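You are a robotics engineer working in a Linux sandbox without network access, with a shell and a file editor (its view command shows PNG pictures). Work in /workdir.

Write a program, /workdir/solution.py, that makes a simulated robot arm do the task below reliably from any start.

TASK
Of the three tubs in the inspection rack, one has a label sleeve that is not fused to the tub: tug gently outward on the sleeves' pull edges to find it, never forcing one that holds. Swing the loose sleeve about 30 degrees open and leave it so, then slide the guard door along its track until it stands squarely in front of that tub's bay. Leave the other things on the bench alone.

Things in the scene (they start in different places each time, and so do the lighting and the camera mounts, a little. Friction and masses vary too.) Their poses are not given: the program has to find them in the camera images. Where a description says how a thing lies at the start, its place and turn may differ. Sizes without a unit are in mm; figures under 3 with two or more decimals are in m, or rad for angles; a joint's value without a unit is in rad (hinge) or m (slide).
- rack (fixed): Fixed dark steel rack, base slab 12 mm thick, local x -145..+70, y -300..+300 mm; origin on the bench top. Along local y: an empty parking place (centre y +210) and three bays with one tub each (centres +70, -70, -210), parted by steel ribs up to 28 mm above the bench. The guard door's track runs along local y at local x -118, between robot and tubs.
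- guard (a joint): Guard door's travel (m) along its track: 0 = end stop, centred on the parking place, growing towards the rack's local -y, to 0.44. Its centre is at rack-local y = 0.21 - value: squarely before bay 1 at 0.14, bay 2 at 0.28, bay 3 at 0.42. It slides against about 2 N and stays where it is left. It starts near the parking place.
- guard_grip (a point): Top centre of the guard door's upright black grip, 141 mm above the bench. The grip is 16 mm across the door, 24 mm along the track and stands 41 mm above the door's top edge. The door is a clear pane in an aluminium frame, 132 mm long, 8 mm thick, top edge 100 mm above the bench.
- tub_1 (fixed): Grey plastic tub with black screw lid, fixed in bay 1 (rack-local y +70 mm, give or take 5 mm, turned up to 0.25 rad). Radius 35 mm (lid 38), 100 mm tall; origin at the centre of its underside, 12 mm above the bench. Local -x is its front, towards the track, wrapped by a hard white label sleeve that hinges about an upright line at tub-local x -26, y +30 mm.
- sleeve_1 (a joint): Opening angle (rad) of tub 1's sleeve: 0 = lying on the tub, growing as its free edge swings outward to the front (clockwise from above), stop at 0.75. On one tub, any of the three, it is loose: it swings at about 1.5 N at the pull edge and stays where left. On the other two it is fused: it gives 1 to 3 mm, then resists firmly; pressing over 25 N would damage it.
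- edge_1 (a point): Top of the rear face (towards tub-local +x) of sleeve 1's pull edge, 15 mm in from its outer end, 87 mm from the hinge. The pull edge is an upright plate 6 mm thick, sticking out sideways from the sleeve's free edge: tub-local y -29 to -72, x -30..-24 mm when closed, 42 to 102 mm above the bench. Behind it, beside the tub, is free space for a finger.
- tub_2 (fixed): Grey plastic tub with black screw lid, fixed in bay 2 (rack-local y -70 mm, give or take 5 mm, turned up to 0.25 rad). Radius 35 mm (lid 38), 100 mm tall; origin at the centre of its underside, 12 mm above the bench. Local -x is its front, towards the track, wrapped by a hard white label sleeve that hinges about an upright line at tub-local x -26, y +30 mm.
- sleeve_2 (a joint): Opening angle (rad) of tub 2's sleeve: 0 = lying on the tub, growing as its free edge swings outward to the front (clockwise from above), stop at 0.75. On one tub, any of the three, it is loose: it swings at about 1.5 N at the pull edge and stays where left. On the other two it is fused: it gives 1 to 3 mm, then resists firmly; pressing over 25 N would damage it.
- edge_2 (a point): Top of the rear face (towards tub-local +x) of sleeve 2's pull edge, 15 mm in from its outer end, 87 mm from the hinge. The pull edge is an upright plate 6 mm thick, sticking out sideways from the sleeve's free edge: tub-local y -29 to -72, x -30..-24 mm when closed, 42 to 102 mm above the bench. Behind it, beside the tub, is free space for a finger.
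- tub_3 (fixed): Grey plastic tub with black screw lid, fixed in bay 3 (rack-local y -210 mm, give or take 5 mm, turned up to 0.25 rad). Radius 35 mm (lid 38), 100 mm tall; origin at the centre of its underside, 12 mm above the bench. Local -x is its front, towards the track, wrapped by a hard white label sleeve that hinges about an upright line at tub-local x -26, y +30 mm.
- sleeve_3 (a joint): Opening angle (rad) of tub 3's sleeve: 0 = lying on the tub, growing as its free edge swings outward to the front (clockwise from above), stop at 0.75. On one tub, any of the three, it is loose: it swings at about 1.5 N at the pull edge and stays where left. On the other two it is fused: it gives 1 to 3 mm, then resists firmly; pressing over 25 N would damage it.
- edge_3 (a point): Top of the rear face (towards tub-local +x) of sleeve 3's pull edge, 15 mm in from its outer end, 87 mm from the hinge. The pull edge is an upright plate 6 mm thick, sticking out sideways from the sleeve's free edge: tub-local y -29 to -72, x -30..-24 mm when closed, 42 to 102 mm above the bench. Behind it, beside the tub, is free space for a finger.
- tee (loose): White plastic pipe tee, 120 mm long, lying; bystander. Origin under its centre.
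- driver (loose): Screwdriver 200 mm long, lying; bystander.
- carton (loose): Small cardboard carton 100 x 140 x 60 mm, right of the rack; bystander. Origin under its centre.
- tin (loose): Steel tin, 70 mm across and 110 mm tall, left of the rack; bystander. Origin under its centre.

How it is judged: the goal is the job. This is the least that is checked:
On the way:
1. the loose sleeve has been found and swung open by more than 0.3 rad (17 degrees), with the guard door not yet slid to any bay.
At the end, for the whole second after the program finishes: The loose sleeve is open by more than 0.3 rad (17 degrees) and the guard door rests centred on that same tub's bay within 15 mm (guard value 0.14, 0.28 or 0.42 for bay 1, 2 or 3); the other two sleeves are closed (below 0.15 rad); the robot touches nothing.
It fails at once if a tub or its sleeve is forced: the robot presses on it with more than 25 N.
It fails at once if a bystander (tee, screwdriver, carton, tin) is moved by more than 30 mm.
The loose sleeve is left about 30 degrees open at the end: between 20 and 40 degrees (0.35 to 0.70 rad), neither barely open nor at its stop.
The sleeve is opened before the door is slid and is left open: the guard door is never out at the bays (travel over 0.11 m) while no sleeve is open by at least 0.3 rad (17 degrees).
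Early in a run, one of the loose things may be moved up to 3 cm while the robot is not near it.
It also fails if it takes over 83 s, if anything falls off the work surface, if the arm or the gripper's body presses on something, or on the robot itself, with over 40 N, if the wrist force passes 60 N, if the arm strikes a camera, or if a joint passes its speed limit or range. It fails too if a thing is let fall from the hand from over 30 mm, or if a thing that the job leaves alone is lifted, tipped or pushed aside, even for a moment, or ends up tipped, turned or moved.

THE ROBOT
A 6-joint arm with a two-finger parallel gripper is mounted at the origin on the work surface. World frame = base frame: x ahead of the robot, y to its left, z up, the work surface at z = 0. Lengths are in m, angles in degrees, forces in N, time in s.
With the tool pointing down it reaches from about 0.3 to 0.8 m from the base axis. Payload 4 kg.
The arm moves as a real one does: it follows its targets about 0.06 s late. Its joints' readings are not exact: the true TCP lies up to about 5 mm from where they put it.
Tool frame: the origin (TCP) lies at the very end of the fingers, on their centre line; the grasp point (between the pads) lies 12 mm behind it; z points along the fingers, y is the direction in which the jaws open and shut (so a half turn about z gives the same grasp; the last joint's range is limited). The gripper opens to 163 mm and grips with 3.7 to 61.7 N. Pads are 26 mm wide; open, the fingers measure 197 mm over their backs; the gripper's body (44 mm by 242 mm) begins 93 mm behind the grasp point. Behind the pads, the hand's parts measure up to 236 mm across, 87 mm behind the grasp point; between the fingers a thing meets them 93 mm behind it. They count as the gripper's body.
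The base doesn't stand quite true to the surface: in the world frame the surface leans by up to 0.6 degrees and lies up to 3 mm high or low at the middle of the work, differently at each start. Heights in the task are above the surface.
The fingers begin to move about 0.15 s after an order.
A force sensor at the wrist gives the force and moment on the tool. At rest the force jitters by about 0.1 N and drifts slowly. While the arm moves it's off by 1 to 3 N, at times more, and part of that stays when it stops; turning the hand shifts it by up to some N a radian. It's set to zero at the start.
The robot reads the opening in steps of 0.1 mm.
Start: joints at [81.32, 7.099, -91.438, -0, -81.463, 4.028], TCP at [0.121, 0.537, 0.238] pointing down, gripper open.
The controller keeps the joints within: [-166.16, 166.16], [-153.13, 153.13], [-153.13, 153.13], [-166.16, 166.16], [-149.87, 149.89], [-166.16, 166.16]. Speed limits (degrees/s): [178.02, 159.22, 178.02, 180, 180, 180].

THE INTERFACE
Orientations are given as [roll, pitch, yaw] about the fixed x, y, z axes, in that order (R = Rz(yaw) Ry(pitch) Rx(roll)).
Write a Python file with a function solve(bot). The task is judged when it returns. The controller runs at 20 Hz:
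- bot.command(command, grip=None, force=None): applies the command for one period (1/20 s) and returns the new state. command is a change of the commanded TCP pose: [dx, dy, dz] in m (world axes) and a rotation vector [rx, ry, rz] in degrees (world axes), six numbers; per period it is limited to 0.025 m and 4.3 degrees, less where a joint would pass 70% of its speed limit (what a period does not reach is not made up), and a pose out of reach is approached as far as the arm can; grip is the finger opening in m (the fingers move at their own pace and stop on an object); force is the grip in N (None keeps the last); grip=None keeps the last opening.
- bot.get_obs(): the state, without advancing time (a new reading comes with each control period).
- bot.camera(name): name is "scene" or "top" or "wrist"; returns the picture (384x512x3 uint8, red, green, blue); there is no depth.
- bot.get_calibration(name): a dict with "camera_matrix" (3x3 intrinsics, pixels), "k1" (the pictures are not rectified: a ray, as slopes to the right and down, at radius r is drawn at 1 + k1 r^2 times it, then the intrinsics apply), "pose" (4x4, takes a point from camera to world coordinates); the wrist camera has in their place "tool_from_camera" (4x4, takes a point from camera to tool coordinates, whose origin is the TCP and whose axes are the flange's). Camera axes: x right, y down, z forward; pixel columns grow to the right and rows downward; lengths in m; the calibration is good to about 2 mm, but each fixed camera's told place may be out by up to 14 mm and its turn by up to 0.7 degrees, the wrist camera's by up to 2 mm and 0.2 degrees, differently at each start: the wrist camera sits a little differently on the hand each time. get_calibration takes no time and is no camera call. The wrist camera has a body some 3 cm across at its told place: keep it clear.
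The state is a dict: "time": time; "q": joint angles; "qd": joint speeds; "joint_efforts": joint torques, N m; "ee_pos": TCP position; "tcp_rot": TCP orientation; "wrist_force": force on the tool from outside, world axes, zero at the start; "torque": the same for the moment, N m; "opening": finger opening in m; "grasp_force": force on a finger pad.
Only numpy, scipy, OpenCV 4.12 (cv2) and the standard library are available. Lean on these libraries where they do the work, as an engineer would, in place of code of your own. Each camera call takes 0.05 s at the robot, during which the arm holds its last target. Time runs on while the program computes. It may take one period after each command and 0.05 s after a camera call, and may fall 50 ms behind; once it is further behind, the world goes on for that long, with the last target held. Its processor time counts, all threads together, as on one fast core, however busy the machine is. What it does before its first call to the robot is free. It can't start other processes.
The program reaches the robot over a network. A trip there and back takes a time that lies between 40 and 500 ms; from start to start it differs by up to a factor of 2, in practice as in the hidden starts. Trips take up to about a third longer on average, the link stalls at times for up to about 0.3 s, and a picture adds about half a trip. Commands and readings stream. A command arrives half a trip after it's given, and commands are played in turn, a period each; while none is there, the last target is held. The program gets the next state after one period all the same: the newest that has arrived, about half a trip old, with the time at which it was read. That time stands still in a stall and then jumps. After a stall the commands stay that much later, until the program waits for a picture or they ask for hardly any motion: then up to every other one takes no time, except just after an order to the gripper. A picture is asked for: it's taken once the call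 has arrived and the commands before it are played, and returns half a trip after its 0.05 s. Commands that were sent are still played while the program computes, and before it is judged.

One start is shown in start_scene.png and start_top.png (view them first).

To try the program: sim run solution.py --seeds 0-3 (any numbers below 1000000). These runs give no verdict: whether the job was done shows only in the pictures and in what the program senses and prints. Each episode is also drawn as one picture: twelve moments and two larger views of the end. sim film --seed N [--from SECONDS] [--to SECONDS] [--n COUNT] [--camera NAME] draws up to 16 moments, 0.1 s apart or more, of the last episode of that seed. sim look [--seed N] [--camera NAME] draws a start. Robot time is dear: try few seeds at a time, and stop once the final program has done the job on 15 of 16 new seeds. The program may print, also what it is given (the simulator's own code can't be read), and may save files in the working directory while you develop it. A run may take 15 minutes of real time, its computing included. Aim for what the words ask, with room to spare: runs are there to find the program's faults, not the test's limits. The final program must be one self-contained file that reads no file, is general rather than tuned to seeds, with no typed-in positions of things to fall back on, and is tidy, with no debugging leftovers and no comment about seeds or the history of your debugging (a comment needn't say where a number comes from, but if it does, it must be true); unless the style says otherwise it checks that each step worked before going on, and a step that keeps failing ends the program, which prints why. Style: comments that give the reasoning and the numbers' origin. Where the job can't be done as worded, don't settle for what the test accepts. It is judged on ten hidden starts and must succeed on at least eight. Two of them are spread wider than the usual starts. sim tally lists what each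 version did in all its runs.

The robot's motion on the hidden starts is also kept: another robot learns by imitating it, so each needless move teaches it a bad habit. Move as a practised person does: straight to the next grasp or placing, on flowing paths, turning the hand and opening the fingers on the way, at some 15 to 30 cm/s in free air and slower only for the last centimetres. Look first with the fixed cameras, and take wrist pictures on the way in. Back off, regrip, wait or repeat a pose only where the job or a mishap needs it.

View /workdir/start_scene.png

View /workdir/start_top.png

```bash
cd /workdir; ls -la; sim --help; sim run --help; sim look --help; nproc; python3 -c "import cv2,scipy,numpy;print(cv2.__version__,scipy.__version__,numpy.__version__)"
```

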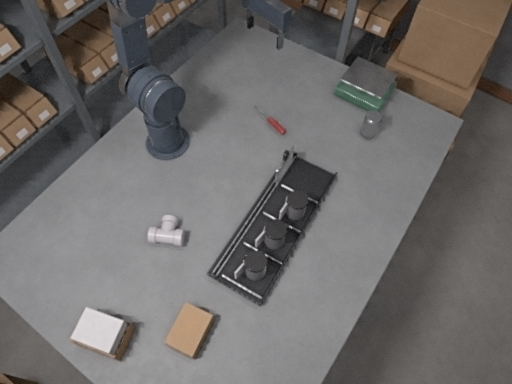

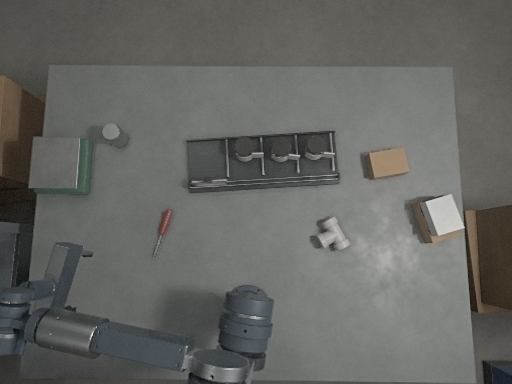

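```text
total 492
drwxr-xr-x  3 agent agent   4096 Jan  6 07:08 .
drwxr-xr-x 23 root  root    4096 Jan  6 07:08 ..
drwxr-xr-x  2 agent agent   4096 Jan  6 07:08 pics
-rw-r--r--  1 agent agent 256325 Jan  1  1970 start_scene.png
-rw-r--r--  1 agent agent 229398 Jan  1  1970 start_top.png
usage: sim [-h] {run,look,film,tally} ...

positional arguments:
  {run,look,film,tally}

options:
  -h, --help            show this help message and exit
usage: sim run [-h] [--seeds SEEDS] [--film] program

positional arguments:
  program

options:
  -h, --help     show this help message and exit
  --seeds SEEDS
  --film
usage: sim look [-h] [--seed SEED] [--camera CAMERA]

options:
  -h, --help       show this help message and exit
  --seed SEED
  --camera CAMERA
4
4.12.0 1.16.1 2.3.5
```

```bash
cd /workdir; mkdir -p d; cat > probe0.py <<'E'
import numpy as np, cv2, pickle, time
def solve(bot):
    np.set_printoptions(precision=4,suppress=True)
    o=bot.get_obs(); print(o)
    D={}
    for n in ("scene","top","wrist"):
        c=bot.get_calibration(n); print(n,c)
        im=bot.camera(n); print(bot.get_obs()['time'])
        D[n]=(c,im)
    D['obs']=o
    pickle.dump(D,open('d/start_%d.pkl'%(time.time()*1000%1e9),'wb'))
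E
sim run probe0.py --seeds 0-5; ls d pics; sim look --seed 1 --camera wrist
python3 -c "
import cv2
for n,b in (('top',(170,110,360,210)),('scene',(190,135,350,315))):
    a=cv2.imread(f'start_{n}.png')[b[1]:b[3],b[0]:b[2]]; cv2.imwrite(f'd/z_{n}.png',cv2.resize(a,None,fx=6,fy=6,interpolation=cv2.INTER_CUBIC))"
```

View /workdir/d/z_top.png

View /workdir/d/z_scene.png

```text
seed 0: ran (1.79 s)
  peaks (forces smoothed over 0.04 s; joint_speed as a share of its limit): {'wrist_N': 0.05, 'joint_speed': 0.0}
  printed:
    {'time': 0.0, 'q': array([ 81.3196,   7.1243, -91.5035,   0.0029, -81.4631,   4.0272]), 'qd': array([ 0.0315, -0.0232, -0.0657,  0.0027, -0.074 , -0.0113]), 'joint_efforts': array([  0.0467, -37.3979,  23.4952,  -0.9017,  -0.0154,   0.0203]), 'ee_pos': array([0.1209, 0.536 , 0.2377]), 'tcp_rot': array([179.9965,   0.0909,  77.292 ]), 'wrist_force': array([0., 0., 0.]), 'torque': array([-0.    , -0.0005,  0.0003]), 'grasp_force': 0.0, 'opening': 0.163308}
    scene {'camera_matrix': array([[411.7353,   0.    , 247.7069],
           [  0.    , 411.7353, 182.7743],
           [  0.    ,   0.    ,   1.    ]]), 'k1': -0.08520505299760632, 'pose': array([[ 0.8121,  0.4939, -0.3108,  0.8779],
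           [ 0.5835, -0.6842,  0.4375, -0.6885],
           [ 0.0034, -0.5366, -0.8438,  1.3879],
           [ 0.    ,  0.    ,  0.    ,  1.    ]])}
    0.1333
    top {'camera_matrix': array([[374.1643,   0.    , 253.1353],
           [  0.    , 374.1643, 192.4181],
           [  0.    ,   0.    ,   1.    ]]), 'k1': 0.014557024534155057, 'pose': array([[-0.013 , -0.9914,  0.1301,  0.2475],
           [-0.9999,  0.0136,  0.0032, -0.0513],
           [-0.005 , -0.13  , -0.9915,  1.4962],
           [ 0.    ,  0.    ,  0.    ,  1.    ]])}
    0.2917
    wrist {'camera_matrix': array([[426.2139,   0.    , 255.5967],
           [  0.    , 426.2139, 191.9993],
           [  0.    ,   0.    ,   1.    ]]), 'k1': 0.029633072090609086, 'tool_from_camera': array([[-0.001 , -0.9624, -0.2716,  0.0796],
           [ 1.    , -0.0009, -0.0003,  0.0157],
           [ 0.    , -0.2716,  0.9624, -0.1746],
           [ 0.    ,  0.    ,  0.    ,  1.    ]])}
    0.4583
seed 1: ran (1.7 s)
  peaks (forces smoothed over 0.04 s; joint_speed as a share of its limit): {'wrist_N': 0.03, 'joint_speed': 0.0}
  printed:
    {'time': 0.0, 'q': array([ 81.3202,   7.1244, -91.4446,   0.0026, -81.4631,   4.0281]), 'qd': array([-0.0171,  0.0017, -0.028 , -0.0027,  0.0357,  0.0414]), 'joint_efforts': array([ -0.1994, -37.1371,  30.3142,  -0.913 ,   0.0618,   0.0473]), 'ee_pos': array([0.1209, 0.5364, 0.2382]), 'tcp_rot': array([-179.9997,    0.0322,   77.2917]), 'wrist_force': array([0., 0., 0.]), 'torque': array([0.0052, 0.0035, 0.002 ]), 'grasp_force': 0.0, 'opening': 0.163308}
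    scene {'camera_matrix': array([[411.7353,   0.    , 247.7069],
           [  0.    , 411.7353, 182.7743],
           [  0.    ,   0.    ,   1.    ]]), 'k1': -0.08520505299760632, 'pose': array([[ 0.8171,  0.4804, -0.3186,  0.895 ],
           [ 0.5764, -0.6793,  0.4541, -0.6991],
           [ 0.0017, -0.5547, -0.832 ,  1.3392],
           [ 0.    ,  0.    ,  0.    ,  1.    ]])}
    0.1083
    top {'camera_matrix': array([[374.1643,   0.    , 253.1353],
           [  0.    , 374.1643, 192.4181],
           [  0.    ,   0.    ,   1.    ]]), 'k1': 0.014557024534155057, 'pose': array([[-0.0198, -0.9913,  0.1299,  0.2324],
           [-0.9998,  0.0208,  0.0062, -0.0285],
           [-0.0089, -0.1298, -0.9915,  1.5098],
           [ 0.    ,  0.    ,  0.    ,  1.    ]])}
    0.2417
    wrist {'camera_matrix': array([[426.2139,   0.    , 255.5967],
           [  0.    , 426.2139, 191.9993],
           [  0.    ,   0.    ,   1.    ]]), 'k1': 0.029633072090609086, 'tool_from_camera': array([[-0.001 , -0.9624, -0.2716,  0.0796],
           [ 1.    , -0.0009, -0.0003,  0.0157],
           [ 0.    , -0.2716,  0.9624, -0.1746],
           [ 0.    ,  0.    ,  0.    ,  1.    ]])}
    0.375
seed 2: ran (1.72 s)
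  peaks (forces smoothed over 0.04 s; joint_speed as a share of its limit): {'wrist_N': 0.03, 'joint_speed': 0.0}
  printed:
    {'time': 0.0, 'q': array([ 81.3203,   7.1246, -91.5038,   0.0028, -81.4633,   4.0283]), 'qd': array([-0.0185, -0.0309,  0.0387,  0.0518,  0.0415, -0.0526]), 'joint_efforts': array([  0.1084, -37.5816,  23.4837,  -0.8983,  -0.0169,  -0.0366]), 'ee_pos': array([0.1209, 0.536 , 0.2377]), 'tcp_rot': array([179.9964,   0.0917,  77.2916]), 'wrist_force': array([0., 0., 0.]), 'torque': array([-0.0001,  0.0008,  0.0006]), 'grasp_force': 0.0, 'opening': 0.163308}
    scene {'camera_matrix': array([[411.7353,   0.    , 247.7069],
           [  0.    , 411.7353, 182.7743],
           [  0.    ,   0.    ,   1.    ]]), 'k1': -0.08520505299760632, 'pose': array([[ 0.812 ,  0.4928, -0.3128,  0.892 ],
           [ 0.5837, -0.6884,  0.4306, -0.6777],
           [-0.0031, -0.5322, -0.8466,  1.3625],
           [ 0.    ,  0.    ,  0.    ,  1.    ]])}
    0.1167
    top {'camera_matrix': array([[374.1643,   0.    , 253.1353],
           [  0.    , 374.1643, 192.4181],
           [  0.    ,   0.    ,   1.    ]]), 'k1': 0.014557024534155057, 'pose': array([[ 0.0132, -0.99  ,  0.1402,  0.2357],
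           [-0.9998, -0.0149, -0.0113, -0.0268],
           [ 0.0133, -0.1401, -0.9901,  1.5217],
           [ 0.    ,  0.    ,  0.    ,  1.    ]])}
    0.25
    wrist {'camera_matrix': array([[426.2139,   0.    , 255.5967],
           [  0.    , 426.2139, 191.9993],
           [  0.    ,   0.    ,   1.    ]]), 'k1': 0.029633072090609086, 'tool_from_camera': array([[-0.001 , -0.9624, -0.2716,  0.0796],
           [ 1.    , -0.0009, -0.0003,  0.0157],
           [ 0.    , -0.2716,  0.9624, -0.1746],
           [ 0.    ,  0.    ,  0.    ,  1.    ]])}
    0.3917
seed 3: ran (1.63 s)
  peaks (forces smoothed over 0.04 s; joint_speed as a share of its limit): {'wrist_N': 0.04, 'joint_speed': 0.0}
  printed:
    {'time': 0.0, 'q': array([ 81.3198,   7.1245, -91.5041,   0.0027, -81.4626,   4.0279]), 'qd': array([-0.0312,  0.0268,  0.0305,  0.0359, -0.0439, -0.0213]), 'joint_efforts': array([  0.2951, -37.5348,  23.4865,  -0.8198,   0.016 ,  -0.0073]), 'ee_pos': array([0.1209, 0.536 , 0.2377]), 'tcp_rot': array([179.9963,   0.0911,  77.2915]), 'wrist_force': array([0., 0., 0.]), 'torque': array([-0.0041,  0.0006,  0.0031]), 'grasp_force': 0.0, 'opening': 0.163308}
    scene {'camera_matrix': array([[411.7353,   0.    , 247.7069],
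           [  0.    , 411.7353, 182.7743],
           [  0.    ,   0.    ,   1.    ]]), 'k1': -0.08520505299760632, 'pose': array([[ 0.8063,  0.5072, -0.3042,  0.8826],
           [ 0.5914, -0.6858,  0.4242, -0.6858],
           [ 0.0065, -0.522 , -0.8529,  1.369 ],
           [ 0.    ,  0.    ,  0.    ,  1.    ]])}
    0.0917
    top {'camera_matrix': array([[374.1643,   0.    , 253.1353],
           [  0.    , 374.1643, 192.4181],
           [  0.    ,   0.    ,   1.    ]]), 'k1': 0.014557024534155057, 'pose': array([[ 0.0236, -0.9926,  0.1195,  0.2353],
           [-0.9997, -0.0231,  0.0061, -0.0369],
           [-0.0033, -0.1196, -0.9928,  1.5177],
           [ 0.    ,  0.    ,  0.    ,  1.    ]])}
    0.2083
    wrist {'camera_matrix': array([[426.2139,   0.    , 255.5967],
           [  0.    , 426.2139, 191.9993],
           [  0.    ,   0.    ,   1.    ]]), 'k1': 0.029633072090609086, 'tool_from_camera': array([[-0.001 , -0.9624, -0.2716,  0.0796],
           [ 1.    , -0.0009, -0.0003,  0.0157],
           [ 0.    , -0.2716,  0.9624, -0.1746],
           [ 0.    ,  0.    ,  0.    ,  1.    ]])}
    0.3167
seed 4: ran (1.67 s)
  peaks (forces smoothed over 0.04 s; joint_speed as a share of its limit): {'wrist_N': 0.04, 'joint_speed': 0.0}
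  printed:
    {'time': 0.0, 'q': array([ 81.3202,   7.1247, -91.4449,   0.0031, -81.4631,   4.0279]), 'qd': array([-0.0063,  0.0113, -0.0086,  0.0041, -0.0507,  0.014 ]), 'joint_efforts': array([ -0.1561, -28.666 ,  30.2853,  -0.895 ,  -0.0329,  -0.0278]), 'ee_pos': array([0.1209, 0.5364, 0.2382]), 'tcp_rot': array([-179.9992,    0.0328,   77.2919]), 'wrist_force': array([0., 0., 0.]), 'torque': array([ 0.0007, -0.0014,  0.0064]), 'grasp_force': 0.0, 'opening': 0.163308}
    scene {'camera_matrix': array([[411.7353,   0.    , 247.7069],
           [  0.    , 411.7353, 182.7743],
           [  0.    ,   0.    ,   1.    ]]), 'k1': -0.08520505299760632, 'pose': array([[ 0.7992,  0.4968, -0.3384,  0.901 ],
           [ 0.6009, -0.6756,  0.4271, -0.6567],
           [-0.0164, -0.5447, -0.8385,  1.3764],
           [ 0.    ,  0.    ,  0.    ,  1.    ]])}
    0.1
    top {'camera_matrix': array([[374.1643,   0.    , 253.1353],
           [  0.    , 374.1643, 192.4181],
           [  0.    ,   0.    ,   1.    ]]), 'k1': 0.014557024534155057, 'pose': array([[ 0.0066, -0.991 ,  0.1337,  0.2315],
           [-0.9999, -0.0051,  0.0114, -0.041 ],
           [-0.0106, -0.1338, -0.991 ,  1.5123],
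           [ 0.    ,  0.    ,  0.    ,  1.    ]])}
    0.2167
    wrist {'camera_matrix': array([[426.2139,   0.    , 255.5967],
           [  0.    , 426.2139, 191.9993],
           [  0.    ,   0.    ,   1.    ]]), 'k1': 0.029633072090609086, 'tool_from_camera': array([[-0.001 , -0.9624, -0.2716,  0.0797],
           [ 1.    , -0.0009, -0.0003,  0.0157],
           [ 0.    , -0.2716,  0.9624, -0.1746],
           [ 0.    ,  0.    ,  0.    ,  1.    ]])}
    0.3417
seed 5: ran (1.79 s)
  peaks (forces smoothed over 0.04 s; joint_speed as a share of its limit): {'wrist_N': 0.03, 'joint_speed': 0.0}
  printed:
    {'time': 0.0, 'q': array([ 81.3201,   7.1243, -91.5039,   0.0023, -81.4629,   4.0275]), 'qd': array([ 0.0216,  0.0738, -0.0364, -0.0469,  0.0333, -0.017 ]), 'joint_efforts': array([  0.0488, -37.7794,  23.4122,  -0.8601,  -0.0774,   0.0237]), 'ee_pos': array([0.1209, 0.536 , 0.2377]), 'tcp_rot': array([179.9959,   0.091 ,  77.2923]), 'wrist_force': array([0., 0., 0.]), 'torque': array([-0.0062, -0.0022, -0.0005]), 'grasp_force': 0.0, 'opening': 0.163308}
    scene {'camera_matrix': array([[411.7353,   0.    , 247.7069],
           [  0.    , 411.7353, 182.7743],
           [  0.    ,   0.    ,   1.    ]]), 'k1': -0.08520505299760632, 'pose': array([[ 0.8088,  0.5006, -0.3086,  0.888 ],
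           [ 0.588 , -0.679 ,  0.4395, -0.6997],
           [ 0.0105, -0.5369, -0.8436,  1.3648],
           [ 0.    ,  0.    ,  0.    ,  1.    ]])}
    0.1333
    top {'camera_matrix': array([[374.1643,   0.    , 253.1353],
           [  0.    , 374.1643, 192.4181],
           [  0.    ,   0.    ,   1.    ]]), 'k1': 0.014557024534155057, 'pose': array([[-0.0215, -0.9915,  0.1282,  0.2343],
           [-0.9998,  0.0207, -0.0076, -0.033 ],
           [ 0.0049, -0.1284, -0.9917,  1.4975],
           [ 0.    ,  0.    ,  0.    ,  1.    ]])}
    0.3
    wrist {'camera_matrix': array([[426.2139,   0.    , 255.5967],
           [  0.    , 426.2139, 191.9993],
           [  0.    ,   0.    ,   1.    ]]), 'k1': 0.029633072090609086, 'tool_from_camera': array([[-0.001 , -0.9624, -0.2716,  0.0796],
           [ 1.    , -0.0009, -0.0003,  0.0157],
           [ 0.    , -0.2716,  0.9624, -0.1746],
           [ 0.    ,  0.    ,  0.    ,  1.    ]])}
    0.4583
6 run
d:
start_219313384.pkl
start_219313415.pkl
start_219313449.pkl
start_219313459.pkl
start_219315776.pkl
start_219315778.pkl

pics:
picture: /workdir/pics/look_1.png
```

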